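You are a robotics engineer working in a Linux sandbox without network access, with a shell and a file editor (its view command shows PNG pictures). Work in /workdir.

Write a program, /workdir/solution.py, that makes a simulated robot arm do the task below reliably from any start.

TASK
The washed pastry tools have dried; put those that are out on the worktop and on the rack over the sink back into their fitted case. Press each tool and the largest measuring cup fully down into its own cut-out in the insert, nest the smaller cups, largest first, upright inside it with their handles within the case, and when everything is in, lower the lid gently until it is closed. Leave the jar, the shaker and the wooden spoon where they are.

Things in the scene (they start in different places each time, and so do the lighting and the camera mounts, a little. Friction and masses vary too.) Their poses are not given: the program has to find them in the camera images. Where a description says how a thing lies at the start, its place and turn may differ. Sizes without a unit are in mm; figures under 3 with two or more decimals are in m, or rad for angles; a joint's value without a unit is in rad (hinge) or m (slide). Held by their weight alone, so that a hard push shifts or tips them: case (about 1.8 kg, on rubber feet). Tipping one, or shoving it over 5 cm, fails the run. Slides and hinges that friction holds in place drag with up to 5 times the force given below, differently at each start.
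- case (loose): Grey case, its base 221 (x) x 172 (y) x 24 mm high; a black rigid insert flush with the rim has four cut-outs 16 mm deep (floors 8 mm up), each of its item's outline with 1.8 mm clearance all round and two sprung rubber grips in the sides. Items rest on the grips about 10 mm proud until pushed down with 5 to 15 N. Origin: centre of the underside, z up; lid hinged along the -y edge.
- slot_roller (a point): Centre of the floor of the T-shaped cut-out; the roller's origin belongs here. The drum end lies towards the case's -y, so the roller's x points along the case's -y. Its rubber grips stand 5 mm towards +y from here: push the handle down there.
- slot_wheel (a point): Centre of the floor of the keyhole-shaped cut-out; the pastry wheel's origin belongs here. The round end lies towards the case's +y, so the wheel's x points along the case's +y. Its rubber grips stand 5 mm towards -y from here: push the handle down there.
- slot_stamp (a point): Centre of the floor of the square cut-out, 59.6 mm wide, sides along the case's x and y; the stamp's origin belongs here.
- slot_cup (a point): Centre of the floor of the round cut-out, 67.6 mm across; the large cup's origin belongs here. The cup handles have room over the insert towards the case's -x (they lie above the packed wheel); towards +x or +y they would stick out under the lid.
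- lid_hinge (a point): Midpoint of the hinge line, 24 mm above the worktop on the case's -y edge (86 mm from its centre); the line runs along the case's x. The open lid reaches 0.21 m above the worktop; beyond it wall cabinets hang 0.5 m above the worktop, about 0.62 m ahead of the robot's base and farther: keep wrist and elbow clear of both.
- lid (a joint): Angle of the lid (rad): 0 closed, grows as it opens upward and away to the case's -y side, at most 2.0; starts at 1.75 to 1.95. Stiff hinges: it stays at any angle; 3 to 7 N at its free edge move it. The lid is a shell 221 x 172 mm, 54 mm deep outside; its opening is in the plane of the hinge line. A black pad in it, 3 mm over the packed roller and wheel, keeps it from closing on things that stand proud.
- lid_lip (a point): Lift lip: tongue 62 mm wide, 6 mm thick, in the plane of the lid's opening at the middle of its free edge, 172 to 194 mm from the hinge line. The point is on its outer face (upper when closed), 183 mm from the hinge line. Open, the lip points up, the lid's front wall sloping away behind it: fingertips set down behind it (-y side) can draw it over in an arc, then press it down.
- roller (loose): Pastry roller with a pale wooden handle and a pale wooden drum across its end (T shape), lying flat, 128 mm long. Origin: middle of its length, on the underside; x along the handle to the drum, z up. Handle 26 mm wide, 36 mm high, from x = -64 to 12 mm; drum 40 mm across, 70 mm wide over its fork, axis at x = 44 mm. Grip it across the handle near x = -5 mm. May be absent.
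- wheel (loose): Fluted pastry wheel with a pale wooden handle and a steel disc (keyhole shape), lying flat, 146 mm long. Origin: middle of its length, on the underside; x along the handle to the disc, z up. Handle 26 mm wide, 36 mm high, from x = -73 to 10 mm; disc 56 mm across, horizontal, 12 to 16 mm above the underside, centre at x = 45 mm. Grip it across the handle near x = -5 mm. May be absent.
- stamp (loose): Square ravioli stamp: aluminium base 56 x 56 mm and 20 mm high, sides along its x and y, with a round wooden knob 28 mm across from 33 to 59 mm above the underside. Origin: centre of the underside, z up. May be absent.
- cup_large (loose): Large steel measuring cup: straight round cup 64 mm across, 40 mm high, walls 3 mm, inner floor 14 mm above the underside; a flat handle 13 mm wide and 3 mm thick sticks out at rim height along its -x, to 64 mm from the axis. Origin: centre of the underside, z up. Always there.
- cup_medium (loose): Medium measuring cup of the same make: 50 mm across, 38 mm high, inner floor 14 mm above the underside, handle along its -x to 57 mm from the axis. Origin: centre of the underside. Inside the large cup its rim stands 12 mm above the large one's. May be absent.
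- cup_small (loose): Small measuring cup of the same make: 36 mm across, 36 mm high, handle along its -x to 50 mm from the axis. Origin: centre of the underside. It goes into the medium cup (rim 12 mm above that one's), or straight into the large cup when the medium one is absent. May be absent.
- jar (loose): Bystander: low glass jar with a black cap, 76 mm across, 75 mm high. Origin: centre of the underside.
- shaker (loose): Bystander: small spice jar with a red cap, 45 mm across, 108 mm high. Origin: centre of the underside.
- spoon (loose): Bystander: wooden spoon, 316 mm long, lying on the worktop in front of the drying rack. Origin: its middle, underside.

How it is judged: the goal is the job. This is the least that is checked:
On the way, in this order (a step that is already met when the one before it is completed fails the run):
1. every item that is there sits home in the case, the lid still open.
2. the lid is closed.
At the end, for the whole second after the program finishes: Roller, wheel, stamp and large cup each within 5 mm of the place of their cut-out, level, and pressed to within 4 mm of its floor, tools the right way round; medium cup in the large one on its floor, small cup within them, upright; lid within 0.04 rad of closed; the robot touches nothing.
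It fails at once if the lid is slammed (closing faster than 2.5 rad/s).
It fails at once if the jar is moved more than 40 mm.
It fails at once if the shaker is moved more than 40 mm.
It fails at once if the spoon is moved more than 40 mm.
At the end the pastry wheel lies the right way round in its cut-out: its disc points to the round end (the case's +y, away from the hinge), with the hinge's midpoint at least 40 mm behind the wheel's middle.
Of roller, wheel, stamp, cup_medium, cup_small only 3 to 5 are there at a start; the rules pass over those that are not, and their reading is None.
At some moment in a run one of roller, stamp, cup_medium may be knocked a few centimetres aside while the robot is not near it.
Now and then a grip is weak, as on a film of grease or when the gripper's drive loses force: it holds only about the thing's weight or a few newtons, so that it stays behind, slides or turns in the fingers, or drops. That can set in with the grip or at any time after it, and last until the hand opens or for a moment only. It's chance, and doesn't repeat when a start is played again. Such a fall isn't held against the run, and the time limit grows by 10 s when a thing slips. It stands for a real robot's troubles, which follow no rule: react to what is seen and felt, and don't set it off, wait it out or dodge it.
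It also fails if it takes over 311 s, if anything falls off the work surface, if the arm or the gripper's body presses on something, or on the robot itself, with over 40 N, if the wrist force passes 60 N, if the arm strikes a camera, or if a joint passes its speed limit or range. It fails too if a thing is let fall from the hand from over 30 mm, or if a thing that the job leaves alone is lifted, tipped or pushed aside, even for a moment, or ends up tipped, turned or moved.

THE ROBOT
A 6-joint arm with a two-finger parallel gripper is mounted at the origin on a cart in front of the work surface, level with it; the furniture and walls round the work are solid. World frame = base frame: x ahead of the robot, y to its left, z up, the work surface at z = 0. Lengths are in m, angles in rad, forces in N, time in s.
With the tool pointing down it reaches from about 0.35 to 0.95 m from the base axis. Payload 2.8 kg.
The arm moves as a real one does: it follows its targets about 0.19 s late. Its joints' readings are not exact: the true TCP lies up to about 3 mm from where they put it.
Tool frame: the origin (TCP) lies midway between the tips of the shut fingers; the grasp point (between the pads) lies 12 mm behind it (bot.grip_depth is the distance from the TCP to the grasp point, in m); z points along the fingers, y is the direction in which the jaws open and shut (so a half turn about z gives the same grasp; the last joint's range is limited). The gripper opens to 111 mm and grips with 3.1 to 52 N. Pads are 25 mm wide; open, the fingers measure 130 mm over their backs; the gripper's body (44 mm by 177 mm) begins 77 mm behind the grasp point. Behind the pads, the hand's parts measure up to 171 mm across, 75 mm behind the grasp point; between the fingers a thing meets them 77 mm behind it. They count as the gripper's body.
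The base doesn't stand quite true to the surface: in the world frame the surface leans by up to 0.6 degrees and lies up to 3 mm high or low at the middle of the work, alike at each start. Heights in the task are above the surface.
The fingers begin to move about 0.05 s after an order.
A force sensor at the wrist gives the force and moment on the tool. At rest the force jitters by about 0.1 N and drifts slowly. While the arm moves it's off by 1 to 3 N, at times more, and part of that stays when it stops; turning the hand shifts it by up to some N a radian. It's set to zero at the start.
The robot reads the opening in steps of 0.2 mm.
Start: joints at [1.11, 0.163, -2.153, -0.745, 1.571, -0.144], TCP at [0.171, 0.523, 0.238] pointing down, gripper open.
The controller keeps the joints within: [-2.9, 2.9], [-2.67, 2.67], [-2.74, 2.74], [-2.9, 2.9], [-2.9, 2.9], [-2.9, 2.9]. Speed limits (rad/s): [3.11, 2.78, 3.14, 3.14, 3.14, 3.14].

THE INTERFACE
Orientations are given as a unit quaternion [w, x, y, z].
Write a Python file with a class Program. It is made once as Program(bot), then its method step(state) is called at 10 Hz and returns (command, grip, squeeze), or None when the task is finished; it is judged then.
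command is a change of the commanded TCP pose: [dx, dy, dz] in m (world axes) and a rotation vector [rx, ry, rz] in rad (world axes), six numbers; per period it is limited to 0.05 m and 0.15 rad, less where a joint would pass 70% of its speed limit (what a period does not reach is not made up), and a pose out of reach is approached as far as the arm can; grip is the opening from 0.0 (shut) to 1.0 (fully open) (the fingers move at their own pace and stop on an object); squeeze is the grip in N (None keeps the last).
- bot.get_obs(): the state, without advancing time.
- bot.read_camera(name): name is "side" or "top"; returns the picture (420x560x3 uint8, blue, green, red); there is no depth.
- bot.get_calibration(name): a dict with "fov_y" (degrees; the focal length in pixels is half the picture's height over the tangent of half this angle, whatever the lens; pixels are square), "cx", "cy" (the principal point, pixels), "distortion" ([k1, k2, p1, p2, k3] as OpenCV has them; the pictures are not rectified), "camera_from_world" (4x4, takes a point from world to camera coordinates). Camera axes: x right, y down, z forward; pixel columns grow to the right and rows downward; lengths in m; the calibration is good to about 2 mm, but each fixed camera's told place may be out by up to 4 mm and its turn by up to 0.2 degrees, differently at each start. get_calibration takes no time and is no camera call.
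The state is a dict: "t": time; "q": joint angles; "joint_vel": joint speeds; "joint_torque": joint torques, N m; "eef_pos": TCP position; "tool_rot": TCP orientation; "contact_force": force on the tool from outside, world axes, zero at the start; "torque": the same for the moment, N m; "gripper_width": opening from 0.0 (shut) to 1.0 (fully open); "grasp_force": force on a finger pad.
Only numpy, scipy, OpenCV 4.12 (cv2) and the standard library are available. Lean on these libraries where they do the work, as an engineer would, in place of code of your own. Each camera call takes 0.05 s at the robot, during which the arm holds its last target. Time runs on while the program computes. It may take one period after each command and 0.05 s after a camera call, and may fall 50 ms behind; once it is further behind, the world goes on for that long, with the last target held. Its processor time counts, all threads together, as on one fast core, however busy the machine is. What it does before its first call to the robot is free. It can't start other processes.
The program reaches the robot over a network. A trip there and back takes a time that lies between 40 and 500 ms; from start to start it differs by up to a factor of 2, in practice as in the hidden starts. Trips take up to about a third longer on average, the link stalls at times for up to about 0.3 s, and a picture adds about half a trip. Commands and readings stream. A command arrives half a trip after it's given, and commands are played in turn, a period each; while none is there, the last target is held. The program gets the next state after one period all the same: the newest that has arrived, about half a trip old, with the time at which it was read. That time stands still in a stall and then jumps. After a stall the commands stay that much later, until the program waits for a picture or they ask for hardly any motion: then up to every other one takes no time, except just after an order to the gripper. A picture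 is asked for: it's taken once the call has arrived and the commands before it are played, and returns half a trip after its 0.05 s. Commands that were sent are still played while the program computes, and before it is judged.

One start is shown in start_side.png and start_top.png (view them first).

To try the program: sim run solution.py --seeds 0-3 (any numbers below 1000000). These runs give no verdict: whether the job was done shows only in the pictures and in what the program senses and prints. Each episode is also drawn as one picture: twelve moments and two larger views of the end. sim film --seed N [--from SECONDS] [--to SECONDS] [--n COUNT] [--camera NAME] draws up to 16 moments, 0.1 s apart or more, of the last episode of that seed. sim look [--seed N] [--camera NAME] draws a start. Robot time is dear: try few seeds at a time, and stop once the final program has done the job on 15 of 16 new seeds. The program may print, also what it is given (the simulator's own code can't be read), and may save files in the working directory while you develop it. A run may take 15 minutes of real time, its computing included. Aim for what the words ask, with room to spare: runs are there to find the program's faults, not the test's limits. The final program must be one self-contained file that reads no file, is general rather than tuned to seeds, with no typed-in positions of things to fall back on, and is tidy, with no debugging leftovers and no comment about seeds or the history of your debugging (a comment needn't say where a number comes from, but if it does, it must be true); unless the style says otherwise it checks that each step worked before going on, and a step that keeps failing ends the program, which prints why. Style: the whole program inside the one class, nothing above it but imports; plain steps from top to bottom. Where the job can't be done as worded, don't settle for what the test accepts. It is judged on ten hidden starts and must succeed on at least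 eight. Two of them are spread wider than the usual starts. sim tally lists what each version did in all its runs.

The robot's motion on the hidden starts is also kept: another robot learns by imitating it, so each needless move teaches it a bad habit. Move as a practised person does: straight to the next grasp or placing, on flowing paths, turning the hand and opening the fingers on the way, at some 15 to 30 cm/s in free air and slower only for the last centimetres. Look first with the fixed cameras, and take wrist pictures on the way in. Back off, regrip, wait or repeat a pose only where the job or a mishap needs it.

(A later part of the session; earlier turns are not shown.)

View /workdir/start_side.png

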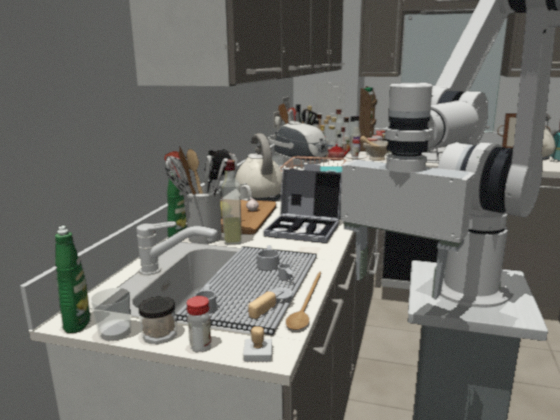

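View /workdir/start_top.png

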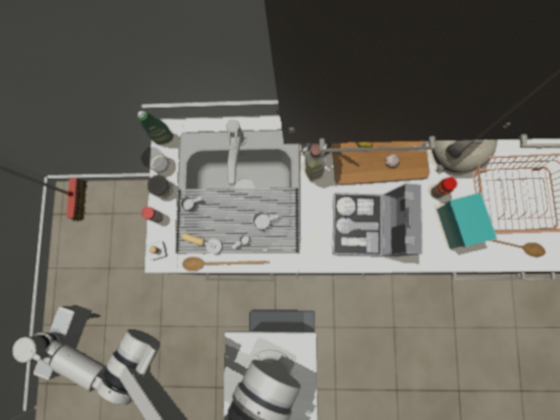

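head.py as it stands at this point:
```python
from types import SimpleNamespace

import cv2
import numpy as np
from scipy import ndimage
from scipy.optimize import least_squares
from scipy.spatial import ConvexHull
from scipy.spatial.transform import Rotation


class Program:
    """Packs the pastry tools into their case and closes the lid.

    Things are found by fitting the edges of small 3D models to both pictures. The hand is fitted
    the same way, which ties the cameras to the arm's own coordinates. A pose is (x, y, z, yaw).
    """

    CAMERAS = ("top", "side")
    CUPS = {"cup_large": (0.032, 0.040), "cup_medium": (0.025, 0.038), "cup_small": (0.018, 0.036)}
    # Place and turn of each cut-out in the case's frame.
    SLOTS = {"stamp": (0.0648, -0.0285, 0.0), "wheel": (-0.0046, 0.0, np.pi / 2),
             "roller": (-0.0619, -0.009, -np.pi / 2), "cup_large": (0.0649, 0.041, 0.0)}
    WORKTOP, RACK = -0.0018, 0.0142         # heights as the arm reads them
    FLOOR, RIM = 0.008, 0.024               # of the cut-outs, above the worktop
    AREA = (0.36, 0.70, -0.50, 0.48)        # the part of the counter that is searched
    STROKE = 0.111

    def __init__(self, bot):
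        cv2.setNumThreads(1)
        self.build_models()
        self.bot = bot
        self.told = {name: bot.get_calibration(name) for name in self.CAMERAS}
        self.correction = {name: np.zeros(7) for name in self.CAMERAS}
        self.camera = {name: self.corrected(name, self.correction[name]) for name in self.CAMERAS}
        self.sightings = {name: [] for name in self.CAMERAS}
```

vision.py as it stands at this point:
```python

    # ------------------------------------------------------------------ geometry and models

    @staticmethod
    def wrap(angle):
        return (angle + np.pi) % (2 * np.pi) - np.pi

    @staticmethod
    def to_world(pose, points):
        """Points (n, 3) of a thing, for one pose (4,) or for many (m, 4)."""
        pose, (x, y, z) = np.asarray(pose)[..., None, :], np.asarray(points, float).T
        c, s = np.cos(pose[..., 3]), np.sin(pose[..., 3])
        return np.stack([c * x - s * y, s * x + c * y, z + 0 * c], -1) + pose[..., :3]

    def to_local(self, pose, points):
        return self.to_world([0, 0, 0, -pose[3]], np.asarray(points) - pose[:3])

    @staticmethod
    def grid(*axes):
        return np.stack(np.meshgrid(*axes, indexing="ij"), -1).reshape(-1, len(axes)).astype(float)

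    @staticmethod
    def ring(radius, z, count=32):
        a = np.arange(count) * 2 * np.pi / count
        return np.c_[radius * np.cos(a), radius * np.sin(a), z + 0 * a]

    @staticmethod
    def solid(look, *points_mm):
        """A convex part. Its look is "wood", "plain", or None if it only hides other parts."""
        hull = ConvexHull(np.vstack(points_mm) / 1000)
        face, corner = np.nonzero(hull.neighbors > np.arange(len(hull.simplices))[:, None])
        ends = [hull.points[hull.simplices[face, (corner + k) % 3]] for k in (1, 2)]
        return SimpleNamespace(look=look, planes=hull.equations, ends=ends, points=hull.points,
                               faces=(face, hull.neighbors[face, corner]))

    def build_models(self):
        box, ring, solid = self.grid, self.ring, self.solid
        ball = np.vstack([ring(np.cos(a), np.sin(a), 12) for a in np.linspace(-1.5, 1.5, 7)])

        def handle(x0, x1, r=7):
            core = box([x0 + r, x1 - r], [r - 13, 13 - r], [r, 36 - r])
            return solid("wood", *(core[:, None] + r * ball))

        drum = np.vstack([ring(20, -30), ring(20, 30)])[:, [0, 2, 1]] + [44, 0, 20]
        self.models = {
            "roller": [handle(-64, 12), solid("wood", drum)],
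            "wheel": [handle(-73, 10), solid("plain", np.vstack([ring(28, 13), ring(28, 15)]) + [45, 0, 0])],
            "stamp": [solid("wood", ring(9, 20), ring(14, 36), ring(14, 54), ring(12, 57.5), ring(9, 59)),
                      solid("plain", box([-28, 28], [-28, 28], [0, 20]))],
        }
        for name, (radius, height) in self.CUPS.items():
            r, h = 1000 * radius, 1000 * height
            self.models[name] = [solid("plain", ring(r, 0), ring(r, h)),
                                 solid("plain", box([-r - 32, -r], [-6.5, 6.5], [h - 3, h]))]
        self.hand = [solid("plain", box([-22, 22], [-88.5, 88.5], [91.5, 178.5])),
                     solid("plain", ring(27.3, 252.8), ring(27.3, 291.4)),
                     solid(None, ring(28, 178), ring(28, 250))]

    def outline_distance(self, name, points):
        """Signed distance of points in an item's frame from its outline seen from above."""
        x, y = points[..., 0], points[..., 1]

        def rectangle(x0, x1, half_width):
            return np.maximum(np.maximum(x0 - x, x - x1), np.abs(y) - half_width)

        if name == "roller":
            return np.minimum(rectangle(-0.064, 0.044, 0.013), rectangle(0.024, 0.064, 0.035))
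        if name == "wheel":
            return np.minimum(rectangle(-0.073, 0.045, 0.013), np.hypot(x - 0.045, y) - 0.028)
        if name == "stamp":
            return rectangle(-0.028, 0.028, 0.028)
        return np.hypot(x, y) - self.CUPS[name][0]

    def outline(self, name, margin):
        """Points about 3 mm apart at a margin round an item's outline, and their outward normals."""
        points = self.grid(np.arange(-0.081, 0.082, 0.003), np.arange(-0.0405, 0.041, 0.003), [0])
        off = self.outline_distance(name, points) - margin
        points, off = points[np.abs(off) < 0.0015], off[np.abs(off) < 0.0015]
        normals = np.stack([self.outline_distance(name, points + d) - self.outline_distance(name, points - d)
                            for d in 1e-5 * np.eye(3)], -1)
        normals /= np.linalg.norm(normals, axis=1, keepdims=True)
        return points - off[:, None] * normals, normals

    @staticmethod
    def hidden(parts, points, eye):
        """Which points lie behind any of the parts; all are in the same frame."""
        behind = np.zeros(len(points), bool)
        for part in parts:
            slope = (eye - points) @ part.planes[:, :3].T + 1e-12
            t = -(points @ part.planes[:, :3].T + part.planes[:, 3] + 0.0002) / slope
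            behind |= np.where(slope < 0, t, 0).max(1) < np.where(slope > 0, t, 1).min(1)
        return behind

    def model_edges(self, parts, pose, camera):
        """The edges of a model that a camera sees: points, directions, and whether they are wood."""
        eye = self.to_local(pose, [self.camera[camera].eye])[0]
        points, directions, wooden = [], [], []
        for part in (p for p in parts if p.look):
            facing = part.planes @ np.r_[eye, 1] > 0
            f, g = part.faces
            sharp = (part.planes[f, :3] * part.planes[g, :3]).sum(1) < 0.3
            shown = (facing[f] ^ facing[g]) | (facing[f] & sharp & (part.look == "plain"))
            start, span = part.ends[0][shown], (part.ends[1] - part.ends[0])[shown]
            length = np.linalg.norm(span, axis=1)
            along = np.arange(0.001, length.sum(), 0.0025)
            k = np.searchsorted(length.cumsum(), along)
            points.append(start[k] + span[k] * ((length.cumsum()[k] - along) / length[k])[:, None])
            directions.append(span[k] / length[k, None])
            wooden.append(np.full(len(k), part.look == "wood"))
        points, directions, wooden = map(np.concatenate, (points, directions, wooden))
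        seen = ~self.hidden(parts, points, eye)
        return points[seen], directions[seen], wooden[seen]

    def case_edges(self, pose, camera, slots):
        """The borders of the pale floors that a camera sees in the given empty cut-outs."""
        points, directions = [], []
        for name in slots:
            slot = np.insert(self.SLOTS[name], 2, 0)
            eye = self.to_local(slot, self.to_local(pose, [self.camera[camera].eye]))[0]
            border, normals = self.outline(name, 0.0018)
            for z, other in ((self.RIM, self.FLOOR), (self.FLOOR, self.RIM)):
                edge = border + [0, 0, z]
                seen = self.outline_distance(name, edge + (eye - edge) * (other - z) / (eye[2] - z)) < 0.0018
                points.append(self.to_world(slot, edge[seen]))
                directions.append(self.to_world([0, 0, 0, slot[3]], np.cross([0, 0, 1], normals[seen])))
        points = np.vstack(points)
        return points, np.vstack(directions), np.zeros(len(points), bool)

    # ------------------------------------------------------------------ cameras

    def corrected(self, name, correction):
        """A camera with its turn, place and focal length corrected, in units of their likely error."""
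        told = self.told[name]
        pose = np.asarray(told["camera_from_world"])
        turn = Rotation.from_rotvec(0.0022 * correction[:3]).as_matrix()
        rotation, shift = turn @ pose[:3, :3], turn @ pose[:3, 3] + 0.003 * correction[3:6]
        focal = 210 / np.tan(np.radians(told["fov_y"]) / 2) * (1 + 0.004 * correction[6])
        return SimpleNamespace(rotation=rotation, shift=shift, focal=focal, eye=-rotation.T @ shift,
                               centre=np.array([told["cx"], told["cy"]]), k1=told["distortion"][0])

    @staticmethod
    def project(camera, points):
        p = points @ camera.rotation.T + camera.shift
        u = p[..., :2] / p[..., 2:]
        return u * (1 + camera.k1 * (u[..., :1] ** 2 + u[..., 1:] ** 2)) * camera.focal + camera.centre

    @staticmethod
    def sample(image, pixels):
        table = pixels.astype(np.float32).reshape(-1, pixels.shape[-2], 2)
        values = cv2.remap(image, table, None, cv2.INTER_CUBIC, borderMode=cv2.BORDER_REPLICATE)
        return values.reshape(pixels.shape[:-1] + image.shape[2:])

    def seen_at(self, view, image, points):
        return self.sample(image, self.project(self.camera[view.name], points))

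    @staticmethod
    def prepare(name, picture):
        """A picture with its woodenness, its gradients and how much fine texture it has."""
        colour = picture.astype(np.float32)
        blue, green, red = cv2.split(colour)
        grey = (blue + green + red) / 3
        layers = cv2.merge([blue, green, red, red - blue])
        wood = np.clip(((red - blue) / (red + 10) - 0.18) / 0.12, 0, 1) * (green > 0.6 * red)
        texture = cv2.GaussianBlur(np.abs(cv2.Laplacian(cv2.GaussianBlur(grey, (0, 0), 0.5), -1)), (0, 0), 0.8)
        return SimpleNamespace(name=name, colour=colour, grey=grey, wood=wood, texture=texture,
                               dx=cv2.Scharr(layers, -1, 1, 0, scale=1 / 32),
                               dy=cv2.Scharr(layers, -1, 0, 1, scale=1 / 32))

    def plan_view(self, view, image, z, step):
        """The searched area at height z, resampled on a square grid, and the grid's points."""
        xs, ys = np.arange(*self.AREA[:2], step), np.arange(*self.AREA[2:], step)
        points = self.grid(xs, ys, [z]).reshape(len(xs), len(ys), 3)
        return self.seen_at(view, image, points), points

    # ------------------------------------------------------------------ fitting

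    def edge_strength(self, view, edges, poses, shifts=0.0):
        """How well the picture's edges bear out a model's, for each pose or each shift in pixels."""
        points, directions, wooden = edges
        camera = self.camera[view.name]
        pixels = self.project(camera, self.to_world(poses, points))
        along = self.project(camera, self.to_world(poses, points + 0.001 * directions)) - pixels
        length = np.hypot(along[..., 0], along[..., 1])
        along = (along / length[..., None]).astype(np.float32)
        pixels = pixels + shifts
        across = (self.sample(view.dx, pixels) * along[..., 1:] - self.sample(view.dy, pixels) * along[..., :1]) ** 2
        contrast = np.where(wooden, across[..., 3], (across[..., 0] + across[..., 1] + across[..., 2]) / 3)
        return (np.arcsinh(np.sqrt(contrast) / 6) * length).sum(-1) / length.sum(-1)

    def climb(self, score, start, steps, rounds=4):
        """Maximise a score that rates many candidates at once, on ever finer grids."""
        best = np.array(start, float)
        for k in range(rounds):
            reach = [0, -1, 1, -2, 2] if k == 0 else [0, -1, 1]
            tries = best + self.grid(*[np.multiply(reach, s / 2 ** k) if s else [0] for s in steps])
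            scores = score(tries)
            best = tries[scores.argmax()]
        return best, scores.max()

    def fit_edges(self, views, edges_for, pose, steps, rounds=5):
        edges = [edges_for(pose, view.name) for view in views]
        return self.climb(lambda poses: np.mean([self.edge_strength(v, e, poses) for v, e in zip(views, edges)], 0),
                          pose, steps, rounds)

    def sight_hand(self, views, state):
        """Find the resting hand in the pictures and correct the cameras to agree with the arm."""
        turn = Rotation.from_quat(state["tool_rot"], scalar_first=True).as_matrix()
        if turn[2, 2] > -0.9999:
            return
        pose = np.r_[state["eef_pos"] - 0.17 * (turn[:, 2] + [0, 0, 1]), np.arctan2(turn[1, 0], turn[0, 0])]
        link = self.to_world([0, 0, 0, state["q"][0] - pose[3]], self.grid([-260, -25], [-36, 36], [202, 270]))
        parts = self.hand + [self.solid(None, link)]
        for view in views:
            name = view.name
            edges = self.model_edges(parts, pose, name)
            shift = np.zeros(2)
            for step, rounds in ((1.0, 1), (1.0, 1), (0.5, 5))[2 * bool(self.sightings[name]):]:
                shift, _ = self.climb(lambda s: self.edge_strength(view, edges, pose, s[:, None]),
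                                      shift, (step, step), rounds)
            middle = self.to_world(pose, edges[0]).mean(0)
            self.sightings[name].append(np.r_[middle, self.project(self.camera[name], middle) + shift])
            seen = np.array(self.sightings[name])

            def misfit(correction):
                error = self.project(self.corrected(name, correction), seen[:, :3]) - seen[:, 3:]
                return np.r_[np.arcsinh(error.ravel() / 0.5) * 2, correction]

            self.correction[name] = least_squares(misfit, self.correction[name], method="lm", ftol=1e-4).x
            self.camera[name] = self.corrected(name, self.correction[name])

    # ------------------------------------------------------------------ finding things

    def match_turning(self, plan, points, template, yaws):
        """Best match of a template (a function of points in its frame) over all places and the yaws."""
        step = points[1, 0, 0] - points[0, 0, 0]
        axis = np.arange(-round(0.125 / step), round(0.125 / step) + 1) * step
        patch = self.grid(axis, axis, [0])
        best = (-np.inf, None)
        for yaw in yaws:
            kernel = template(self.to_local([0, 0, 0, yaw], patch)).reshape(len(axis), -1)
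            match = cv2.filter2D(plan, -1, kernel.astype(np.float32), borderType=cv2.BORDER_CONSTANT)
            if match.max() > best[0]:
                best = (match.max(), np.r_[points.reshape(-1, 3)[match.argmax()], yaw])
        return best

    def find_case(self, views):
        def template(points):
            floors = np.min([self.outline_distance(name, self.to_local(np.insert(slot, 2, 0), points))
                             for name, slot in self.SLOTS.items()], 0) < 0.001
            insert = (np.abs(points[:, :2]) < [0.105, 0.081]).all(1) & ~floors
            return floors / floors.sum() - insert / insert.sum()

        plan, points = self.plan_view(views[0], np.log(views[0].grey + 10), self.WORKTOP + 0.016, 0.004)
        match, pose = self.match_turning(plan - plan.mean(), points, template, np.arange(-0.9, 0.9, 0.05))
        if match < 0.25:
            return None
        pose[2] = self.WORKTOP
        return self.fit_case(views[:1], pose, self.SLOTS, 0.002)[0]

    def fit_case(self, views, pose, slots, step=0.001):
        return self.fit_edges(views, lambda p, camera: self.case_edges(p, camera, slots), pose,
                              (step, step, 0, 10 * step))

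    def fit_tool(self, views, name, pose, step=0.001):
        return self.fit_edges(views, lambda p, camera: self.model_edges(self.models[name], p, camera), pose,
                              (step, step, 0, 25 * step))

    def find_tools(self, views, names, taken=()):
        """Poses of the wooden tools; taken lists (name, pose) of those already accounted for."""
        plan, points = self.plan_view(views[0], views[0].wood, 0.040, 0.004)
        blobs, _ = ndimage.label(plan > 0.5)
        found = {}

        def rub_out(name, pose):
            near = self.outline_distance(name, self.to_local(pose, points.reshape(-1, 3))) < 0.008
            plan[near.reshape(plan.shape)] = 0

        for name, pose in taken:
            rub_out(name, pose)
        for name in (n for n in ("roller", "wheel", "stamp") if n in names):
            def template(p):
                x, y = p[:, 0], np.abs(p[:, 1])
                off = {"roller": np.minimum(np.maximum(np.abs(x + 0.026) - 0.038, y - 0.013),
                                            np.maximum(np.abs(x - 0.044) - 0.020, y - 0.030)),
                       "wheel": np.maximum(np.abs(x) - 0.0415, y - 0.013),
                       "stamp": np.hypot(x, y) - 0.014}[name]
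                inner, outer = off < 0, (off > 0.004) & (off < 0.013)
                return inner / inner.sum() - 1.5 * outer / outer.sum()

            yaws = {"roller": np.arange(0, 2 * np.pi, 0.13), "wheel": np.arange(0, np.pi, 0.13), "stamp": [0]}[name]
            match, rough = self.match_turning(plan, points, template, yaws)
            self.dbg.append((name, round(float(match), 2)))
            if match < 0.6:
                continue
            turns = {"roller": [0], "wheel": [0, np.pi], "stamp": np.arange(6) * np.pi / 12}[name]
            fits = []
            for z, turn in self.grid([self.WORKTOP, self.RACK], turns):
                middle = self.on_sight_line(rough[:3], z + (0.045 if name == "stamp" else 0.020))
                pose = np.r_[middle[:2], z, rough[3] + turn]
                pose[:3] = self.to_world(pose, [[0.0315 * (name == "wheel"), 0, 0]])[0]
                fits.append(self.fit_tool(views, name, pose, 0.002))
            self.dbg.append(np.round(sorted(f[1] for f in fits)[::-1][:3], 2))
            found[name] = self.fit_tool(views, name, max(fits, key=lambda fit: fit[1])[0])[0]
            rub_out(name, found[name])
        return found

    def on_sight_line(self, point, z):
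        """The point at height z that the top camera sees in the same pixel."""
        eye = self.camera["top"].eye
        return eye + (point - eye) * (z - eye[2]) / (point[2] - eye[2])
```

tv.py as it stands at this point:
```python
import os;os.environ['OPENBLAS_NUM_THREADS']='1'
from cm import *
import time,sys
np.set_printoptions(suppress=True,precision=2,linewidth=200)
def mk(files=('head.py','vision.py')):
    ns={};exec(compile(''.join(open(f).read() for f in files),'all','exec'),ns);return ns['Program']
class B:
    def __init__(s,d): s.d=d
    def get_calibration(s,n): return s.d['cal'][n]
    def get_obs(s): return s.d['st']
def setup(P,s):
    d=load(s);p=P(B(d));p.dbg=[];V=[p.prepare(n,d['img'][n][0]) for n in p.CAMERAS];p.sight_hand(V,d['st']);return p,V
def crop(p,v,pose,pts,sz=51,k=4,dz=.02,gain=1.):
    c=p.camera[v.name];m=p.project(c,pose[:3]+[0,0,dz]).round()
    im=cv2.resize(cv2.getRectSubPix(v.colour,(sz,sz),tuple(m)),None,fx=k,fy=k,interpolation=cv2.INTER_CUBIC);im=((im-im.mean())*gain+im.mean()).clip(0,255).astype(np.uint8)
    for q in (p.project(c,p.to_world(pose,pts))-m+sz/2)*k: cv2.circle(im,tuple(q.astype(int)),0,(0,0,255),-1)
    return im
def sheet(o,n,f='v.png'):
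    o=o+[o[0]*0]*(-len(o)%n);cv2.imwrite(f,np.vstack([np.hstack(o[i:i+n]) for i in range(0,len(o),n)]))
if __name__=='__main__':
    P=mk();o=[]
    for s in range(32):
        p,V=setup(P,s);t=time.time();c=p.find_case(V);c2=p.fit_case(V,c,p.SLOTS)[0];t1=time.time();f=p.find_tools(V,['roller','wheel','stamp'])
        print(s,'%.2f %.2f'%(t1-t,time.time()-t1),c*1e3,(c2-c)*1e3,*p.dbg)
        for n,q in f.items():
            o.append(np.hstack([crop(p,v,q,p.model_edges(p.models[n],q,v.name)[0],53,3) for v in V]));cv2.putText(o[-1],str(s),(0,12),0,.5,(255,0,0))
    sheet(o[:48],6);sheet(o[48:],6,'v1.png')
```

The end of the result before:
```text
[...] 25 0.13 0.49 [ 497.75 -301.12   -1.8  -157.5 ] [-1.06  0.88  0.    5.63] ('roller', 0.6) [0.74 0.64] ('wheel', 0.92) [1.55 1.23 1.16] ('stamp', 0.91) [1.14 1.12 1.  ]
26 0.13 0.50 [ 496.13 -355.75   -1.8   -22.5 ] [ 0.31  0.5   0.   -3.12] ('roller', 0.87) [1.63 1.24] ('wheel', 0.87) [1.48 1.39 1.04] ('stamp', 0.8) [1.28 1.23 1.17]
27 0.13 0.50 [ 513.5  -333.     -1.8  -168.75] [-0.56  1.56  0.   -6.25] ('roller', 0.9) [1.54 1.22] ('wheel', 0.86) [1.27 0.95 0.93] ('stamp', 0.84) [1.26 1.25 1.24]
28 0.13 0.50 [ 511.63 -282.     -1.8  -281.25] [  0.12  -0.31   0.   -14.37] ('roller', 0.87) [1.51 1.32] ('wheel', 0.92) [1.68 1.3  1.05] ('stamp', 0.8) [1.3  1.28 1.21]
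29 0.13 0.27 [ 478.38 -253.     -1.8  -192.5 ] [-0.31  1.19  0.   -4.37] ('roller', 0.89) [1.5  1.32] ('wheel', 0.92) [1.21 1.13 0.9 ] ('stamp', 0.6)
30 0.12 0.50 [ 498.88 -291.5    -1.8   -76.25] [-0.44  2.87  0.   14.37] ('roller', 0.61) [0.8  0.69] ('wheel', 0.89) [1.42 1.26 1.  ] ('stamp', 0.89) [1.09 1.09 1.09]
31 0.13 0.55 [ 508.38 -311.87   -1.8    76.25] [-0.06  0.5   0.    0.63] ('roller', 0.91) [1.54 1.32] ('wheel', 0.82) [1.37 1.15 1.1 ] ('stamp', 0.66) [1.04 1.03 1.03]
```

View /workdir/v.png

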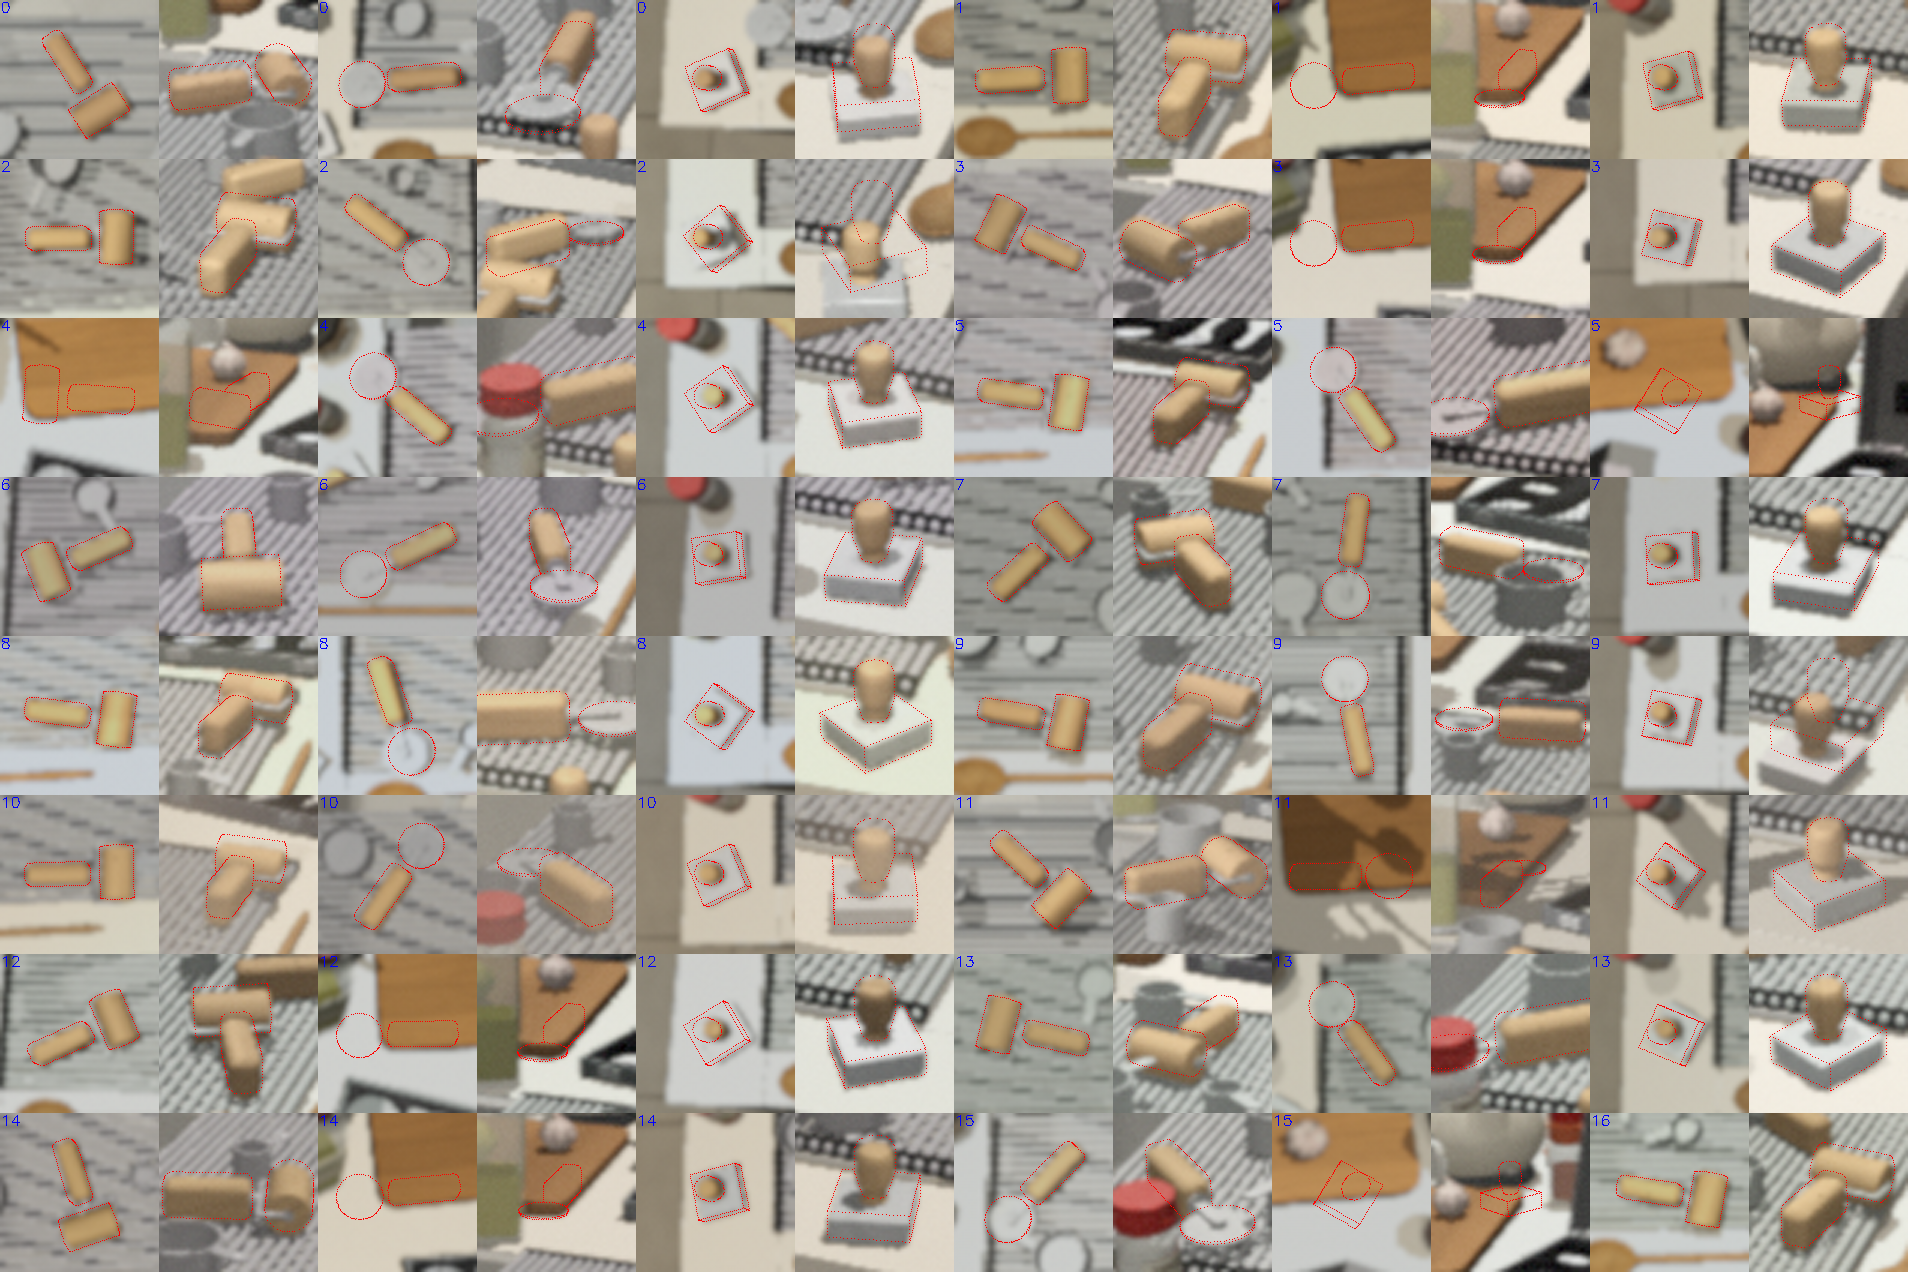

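```bash
cd /workdir; python3 - <<'E'
h=open('head.py').read()
h=h.replace('''        self.correction = {name: np.zeros(7) for name in self.CAMERAS}
        self.camera = {name: self.corrected(name, self.correction[name]) for name in self.CAMERAS}
        self.sightings = {name: [] for name in self.CAMERAS}
''','''        self.correction = np.zeros(14)
        self.camera = self.corrected(self.correction)
        self.sightings = {name: [] for name in self.CAMERAS}
        self.ties = []
''').replace("    STROKE","    RACK_SPAN = (0.425, 0.675, -0.10, 0.35)\n    STROKE").replace("0.36, 0.70,","0.36, 0.72,")
open('head.py','w').write(h)
s=open('vision.py').read()
a=s.index("    def corrected");b=s.index("    @staticmethod\n    def project")
s=s[:a]+'''    def corrected(self, correction):
        """Both cameras with turn, place and focal length corrected, in units of their likely error."""
        cameras = {}
        for name, c in zip(self.CAMERAS, correction.reshape(2, 7)):
            told = self.told[name]
            pose = np.asarray(told["camera_from_world"])
            turn = cv2.Rodrigues(0.0022 * c[:3])[0]
            rotation, shift = turn @ pose[:3, :3], turn @ pose[:3, 3] + 0.003 * c[3:6]
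            cameras[name] = SimpleNamespace(
                rotation=rotation, shift=shift, eye=-rotation.T @ shift, k1=told["distortion"][0],
                focal=210 / np.tan(np.radians(told["fov_y"]) / 2) * (1 + 0.004 * c[6]),
                centre=np.array([told["cx"], told["cy"]]))
        return cameras

    @staticmethod
    def unproject(camera, pixels, z):
        u = (pixels - camera.centre) / camera.focal
        u /= 1 + camera.k1 * (u ** 2).sum(1, keepdims=True)
        rays = np.c_[u, np.ones(len(u))] @ camera.rotation
        return camera.eye + rays * ((z - camera.eye[2]) / rays[:, 2])[:, None]

'''+s[b:]
a=s.index("        for view in views:\n            name = view.name");b=s.index("    # ------------------------------------------------------------------ finding")
s=s[:a]+'''        for view in views:
            edges = self.model_edges(parts, pose, view.name)
            middle = self.to_world(pose, edges[0]).mean(0)
            shift = self.pixel_shift(view, edges, pose, 2 if self.sightings[view.name] else 5)
            self.sightings[view.name].append(np.r_[middle, self.project(self.camera[view.name], middle) + shift])

    def pixel_shift(self, view, edges, pose, reach):
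        """How far, within the reach, a thing lies in the picture from where it is expected."""
        def score(shifts):
            return self.edge_strength(view, edges, pose, shifts[:, None])

        coarse = self.grid(*[np.arange(-reach, reach + 1)] * 2)
        return self.climb(score, coarse[score(coarse).argmax()], (0.3, 0.3))[0]

    def tie(self, views, edges_for, pose):
        """Note where both cameras see a thing of known height, so that they can be made to agree."""
        middle = pose[:3] + [0, 0, 0.02]
        pixels = [self.project(self.camera[v.name], middle) + self.pixel_shift(v, edges_for(pose, v.name), pose, 3)
                  for v in views]
        self.ties.append(np.r_[pixels[0], pixels[1], middle[2]])

    def calibrate(self):
        sightings = {name: np.array(rows) for name, rows in self.sightings.items()}
        ties = np.reshape(self.ties, (-1, 5))

        def misfit(correction):
            cameras = self.corrected(correction)
            errors = [self.project(cameras[name], rows[:, :3]) - rows[:, 3:] for name, rows in sightings.items()]
            tied = self.unproject(cameras["top"], ties[:, :2], ties[:, 4])
            errors.append(self.project(cameras["side"], tied) - ties[:, 2:4])
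            self.last_errors = errors
            scaled = np.vstack(errors).ravel() / 0.5
            return np.r_[2 * np.sign(scaled) * np.sqrt(np.log1p(scaled ** 2)), correction]

        self.correction = least_squares(misfit, self.correction, method="lm", ftol=1e-4).x
        self.camera = self.corrected(self.correction)

'''+s[b:]
s=s.replace("2 * np.sign(scaled) * np.sqrt(np.log1p(scaled ** 2))","2 * np.arcsinh(scaled)")
s=s.replace("Find the resting hand in the pictures and correct the cameras to agree with the arm.","Note where the cameras see the resting, upright hand.")
a=s.index("    def find_tools");s=s[:a]+'''    def support(self, point):
        """Height of the surface that a loose thing at this place lies on."""
        x0, x1, y0, y1 = self.RACK_SPAN
        return self.RACK if x0 < point[0] < x1 and y0 < point[1] < y1 else self.WORKTOP

    def standing(self, point, height, yaw=0.0):
        """Pose of a thing whose part at the given height the top camera sees in line with the point."""
        camera, z = self.camera["top"], self.support(point)
        return np.r_[self.unproject(camera, self.project(camera, point[None, :3]), z + height)[0, :2], z, yaw]

    def find_tools(self, views, names, taken=()):
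        """Poses of the wooden tools; taken lists (name, pose) of those already accounted for."""
        plan, points = self.plan_view(views[0], views[0].wood, 0.040, 0.004)
        blobs, _ = ndimage.label(plan > 0.5)
        for k, (rows, columns) in enumerate(ndimage.find_objects(blobs), 1):
            if rows.stop == len(plan):      # the cutting board behind the case
                plan[ndimage.binary_dilation(blobs == k)] = 0
        found = {}

        def rub_out(name, pose):
            near = self.outline_distance(name, self.to_local(pose, points.reshape(-1, 3))) < 0.008
            plan[near.reshape(plan.shape)] = 0

        for name, pose in taken:
            rub_out(name, pose)
        for name in (n for n in ("roller", "wheel", "stamp") if n in names):
            def template(p):
                x, y = p[:, 0], np.abs(p[:, 1])
                off = {"roller": np.minimum(np.maximum(np.abs(x + 0.026) - 0.038, y - 0.013),
                                            np.maximum(np.abs(x - 0.044) - 0.020, y - 0.030)),
                       "wheel": np.maximum(np.abs(x) - 0.0415, y - 0.013),
                       "stamp": np.hypot(x, y) - 0.014}[name]
                inner, outer = off < 0, (off > 0.007) & (off < 0.016)
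                return inner / inner.sum() - 2 * outer / outer.sum()

            yaws = {"roller": np.arange(0, 2 * np.pi, 0.13), "wheel": np.arange(0, np.pi, 0.13), "stamp": [0]}[name]
            match, rough = self.match_turning(plan, points, template, yaws)
            self.dbg.append((name, round(float(match), 2)))
            if match < 0.7:
                continue
            fits = []
            for turn in {"roller": [0], "wheel": [0, np.pi], "stamp": np.arange(6) * np.pi / 12}[name]:
                pose = self.standing(rough, 0.043 if name == "stamp" else 0.020, rough[3] + turn)
                pose[:3] = self.to_world(pose, [[0.0315 * (name == "wheel"), 0, 0]])[0]
                pose, score = self.fit_tool(views, name, pose, 0.002)
                if name == "wheel":         # the disc is the end that covers the rack's bars
                    disc = self.to_world(pose, np.vstack([self.ring(r, 0.016) for r in (0.01, 0.018)]) + [0.045, 0, 0])
                    rough_ = np.mean([np.log(self.seen_at(v, v.texture, disc) + 1).mean() for v in views])
                    self.dbg.append(np.round([score, rough_], 2))
                    score -= 0.3 * rough_
                fits.append((score, pose))
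            found[name] = self.fit_tool(views, name, max(fits, key=lambda fit: fit[0])[1])[0]
            rub_out(name, found[name])
        return found
'''
open('vision.py','w').write(s)
t=open('tv.py').read()
t=t.replace("p.sight_hand(V,d['st']);return p,V","p.sight_hand(V,d['st']);p.calibrate();p.case=p.find_case(V);p.tie(V,lambda q,c:p.case_edges(q,c,p.SLOTS),p.case);p.calibrate();return p,V\ndef tools(p,V):\n    f=p.find_tools(V,['roller','wheel','stamp'])\n    for n,q in f.items(): p.tie(V,lambda q,c:p.model_edges(p.models[n],q,c),q)\n    p.calibrate();return {n:p.fit_tool(V,n,q)[0] for n,q in f.items()}")
t=t.replace("f=p.find_tools(V,['roller','wheel','stamp'])\n        print","f=tools(p,V)\n        print").replace("c*1e3,(c2-c)*1e3,*p.dbg","(c2-c)*1e3,*p.dbg,p.last_errors[2].ravel().round(1)")
open('tv.py','w').write(t)
E
python3 tv.py
```

View /workdir/v.png

View /workdir/v1.png

```text
0 0.14 0.41 [-0.44  1.19  0.   10.63] ('roller', 0.89) ('wheel', 0.85) [1.71 1.58] [1.18 2.21] ('stamp', 0.78) [ 0.1 -0.1 -0.3 -0.  -0.2  0.2  1.7 -1.1]
1 0.13 0.35 [-0.25  0.5   0.    5.  ] ('roller', 0.94) ('wheel', 0.61) ('stamp', 0.94) [-0.  -0.1 -0.4  0.   0.4 -0.1]
2 0.13 0.43 [-0.5   0.56  0.    5.62] ('roller', 0.92) ('wheel', 0.92) [1.31 2.23] [1.74 1.89] ('stamp', 0.73) [ 0.3 -0.2 -0.4  0.1 -0.1  0.   2.6 -2.2]
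3 0.13 0.34 [-0.19  0.06  0.   -4.38] ('roller', 0.88) ('wheel', 0.68) ('stamp', 0.85) [ 0.   0.4 -0.3 -0.1  0.1 -0.4]
4 0.13 0.22 [-0.12  0.5   0.    5.62] ('roller', 0.52) ('wheel', 0.91) [1.5  1.77] [1.36 2.57] ('stamp', 0.7) [ 0.1 -0.3  0.   0. ]
5 0.13 0.27 [-0.12  0.5   0.    4.37] ('roller', 0.91) ('wheel', 0.93) [1.76 1.93] [1.25 2.29] ('stamp', 0.36) [ 0.2 -0.1 -0.1 -0.1 -0.1  0.1]
6 0.13 0.41 [-0.31  0.69  0.    3.12] ('roller', 0.86) ('wheel', 0.86) [1.56 1.72] [1.14 2.37] ('stamp', 0.73) [ 0.1 -0.1 -0.2  0.2 -0.3 -0.1  2.9 -0.2]
7 0.13 0.55 [-0.5   0.37  0.    5.  ] ('roller', 0.95) ('wheel', 0.91) [1.6  2.09] [1.33 2.37] ('stamp', 0.82) [ 0.2 -0.  -0.9  0.2 -0.2 -0.1  0.7 -0.3]
8 0.16 0.31 [-0.31  0.25  0.    4.38] ('roller', 0.91) ('wheel', 0.93) [1.52 2.44] [1.8  1.98] ('stamp', 0.69) [ 0.2 -0.  -0.1 -0.2 -0.1  0. ]
9 0.13 0.42 [-0.31  0.62  0.    3.75] ('roller', 0.92) ('wheel', 0.87) [1.86 2.16] [1.41 2.53] ('stamp', 0.82) [ 0.5 -0.2 -0.3 -0.4 -0.7  0.2  1.   0. ]
10 0.13 0.41 [-0.44  0.75  0.    4.37] ('roller', 0.9) ('wheel', 0.93) [1.09 2.14] [1.35 1.65] ('stamp', 0.84) [ 0.1  0.   0.1 -0.5 -0.4  0.4  0.2 -0.4]
11 0.13 0.34 [-0.38  0.62  0.    8.75] ('roller', 0.91) ('wheel', 0.55) ('stamp', 0.83) [-0.  -0.1  0.1 -0.1 -0.  -0.1]
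12 0.13 0.42 [-0.25  0.25  0.    5.  ] ('roller', 0.89) ('wheel', 0.82) [1.18 2.5 ] [1.55 1.98] ('stamp', 0.73) [ 0.5 -0.  -0.4  0.  -0.4  0.1  2.  -2.3]
13 0.13 0.42 [-0.5   0.75  0.    7.5 ] ('roller', 0.87) ('wheel', 0.91) [1.75 1.84] [1.32 2.41] ('stamp', 0.75) [-0.  -0.   0.  -0.2 -0.5  0.1  0.4 -0.2]
14 0.13 0.35 [  0.     0.25   0.   -10.63] ('roller', 0.89) ('wheel', 0.6) ('stamp', 0.89) [-0.1  0.2 -0.4 -0.1  0.3 -0.2]
15 0.13 0.21 [-0.31  0.    0.    8.12] ('roller', 0.52) ('wheel', 0.89) [1.59 2.06] [0.94 2.21] ('stamp', 0.3) [-0.  -0.  -0.  -0.1]
16 0.12 0.43 [-0.12  0.38  0.   -1.25] ('roller', 0.93) ('wheel', 0.9) [1.37 2.14] [1.73 2.02] ('stamp', 0.82) [ 0.2 -0.1 -0.2 -0.3 -0.7  0.3  1.4 -0.1]
17 0.13 0.36 [ 0.25 -0.25  0.   -5.  ] ('roller', 0.58) ('wheel', 0.88) [1.18 1.73] [1.57 2.03] ('stamp', 0.86) [-0.   0.3 -2.  -0.2  0.5 -0.1]
18 0.12 0.34 [-0.19  0.56  0.    5.63] ('roller', 0.91) ('wheel', 0.63) ('stamp', 0.8) [ 0.1 -0.1 -0.4 -0.1  0.3 -0. ]
19 0.13 0.40 [-0.44  0.19  0.    8.12] ('roller', 0.86) ('wheel', 0.84) [1.43 1.87] [1.25 2.45] ('stamp', 0.77) [ 0.2 -0.1 -0.2  0.1 -0.7  0.1  1.4 -0.5]
20 0.12 0.28 [-0.19  0.25  0.    0.63] ('roller', 0.59) ('wheel', 0.61) ('stamp', 0.91) [-0.   0.1 -0.  -0.3]
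21 0.12 0.40 [-0.31  0.5   0.    1.25] ('roller', 0.86) ('wheel', 0.9) [1.79 1.88] [1.22 2.59] ('stamp', 0.79) [ 0.3 -0.1 -0.4 -0.1 -0.8  0.3  1.2 -1.1]
22 0.13 0.29 [-0.25  1.06  0.    1.87] ('roller', 0.87) ('wheel', 0.77) [1.64 1.98] [1.19 2.32] ('stamp', 0.35) [ 0.4 -0.1  0.  -0.3 -0.7  0. ]
23 0.12 0.26 [-0.5  1.   0.  15. ] ('roller', 0.95) ('wheel', 0.97) [1.34 2.32] [1.72 2.39] ('stamp', 0.39) [ 0.2 -0.2 -0.4 -0.   0.2 -0.1]
24 0.12 0.36 [ 0.    0.12  0.   -1.25] ('roller', 0.48) ('wheel', 0.85) [1.87 1.94] [1.28 2.72] ('stamp', 0.75) [ 0.1  0.   0.2  0.3 -0.6 -0.6]
25 0.13 0.36 [-0.25  0.44  0.    3.75] ('roller', 0.61) ('wheel', 0.91) [1.35 2.24] [1.76 1.89] ('stamp', 0.86) [-0.2 -0.3  0.5  0.2 -0.2 -0.2]
26 0.13 0.42 [ 0.    0.    0.   -1.25] ('roller', 0.88) ('wheel', 0.87) [1.04 2.34] [1.49 1.9 ] ('stamp', 0.79) [ 0.   0.4 -0.1 -0.1  0.  -0.1 -0.  -0.3]
27 0.12 0.34 [-0.31  1.    0.   -0.63] ('roller', 0.91) ('wheel', 0.63) ('stamp', 0.87) [ 0.  -0.1 -0.9  0.1  0.4 -0.3]
28 0.13 0.43 [-0.37  0.12  0.    8.75] ('roller', 0.88) ('wheel', 0.91) [1.79 2.04] [1.11 1.98] ('stamp', 0.78) [-0.1  0.   0.3 -0.2 -0.1  0.6 -0.1 -1.5]
29 0.13 0.27 [-0.25  0.62  0.    1.25] ('roller', 0.87) ('wheel', 0.92) [1.52 1.8 ] [1.1  2.39] ('stamp', 0.42) [-0.1 -0.1  0.2 -0.1 -0.1 -0.1]
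30 0.13 0.37 [ 0.12  1.38  0.   13.75] ('roller', 0.54) ('wheel', 0.89) [1.68 1.88] [1.05 1.99] ('stamp', 0.87) [ 0.2 -0.1 -0.6  0.2  0.1 -1.6]
31 0.13 0.19 [-0.25  0.    0.    2.5 ] ('roller', 0.9) ('wheel', 0.66) ('stamp', 0.27) [ 0.   0.3 -0.1 -0.9]
```

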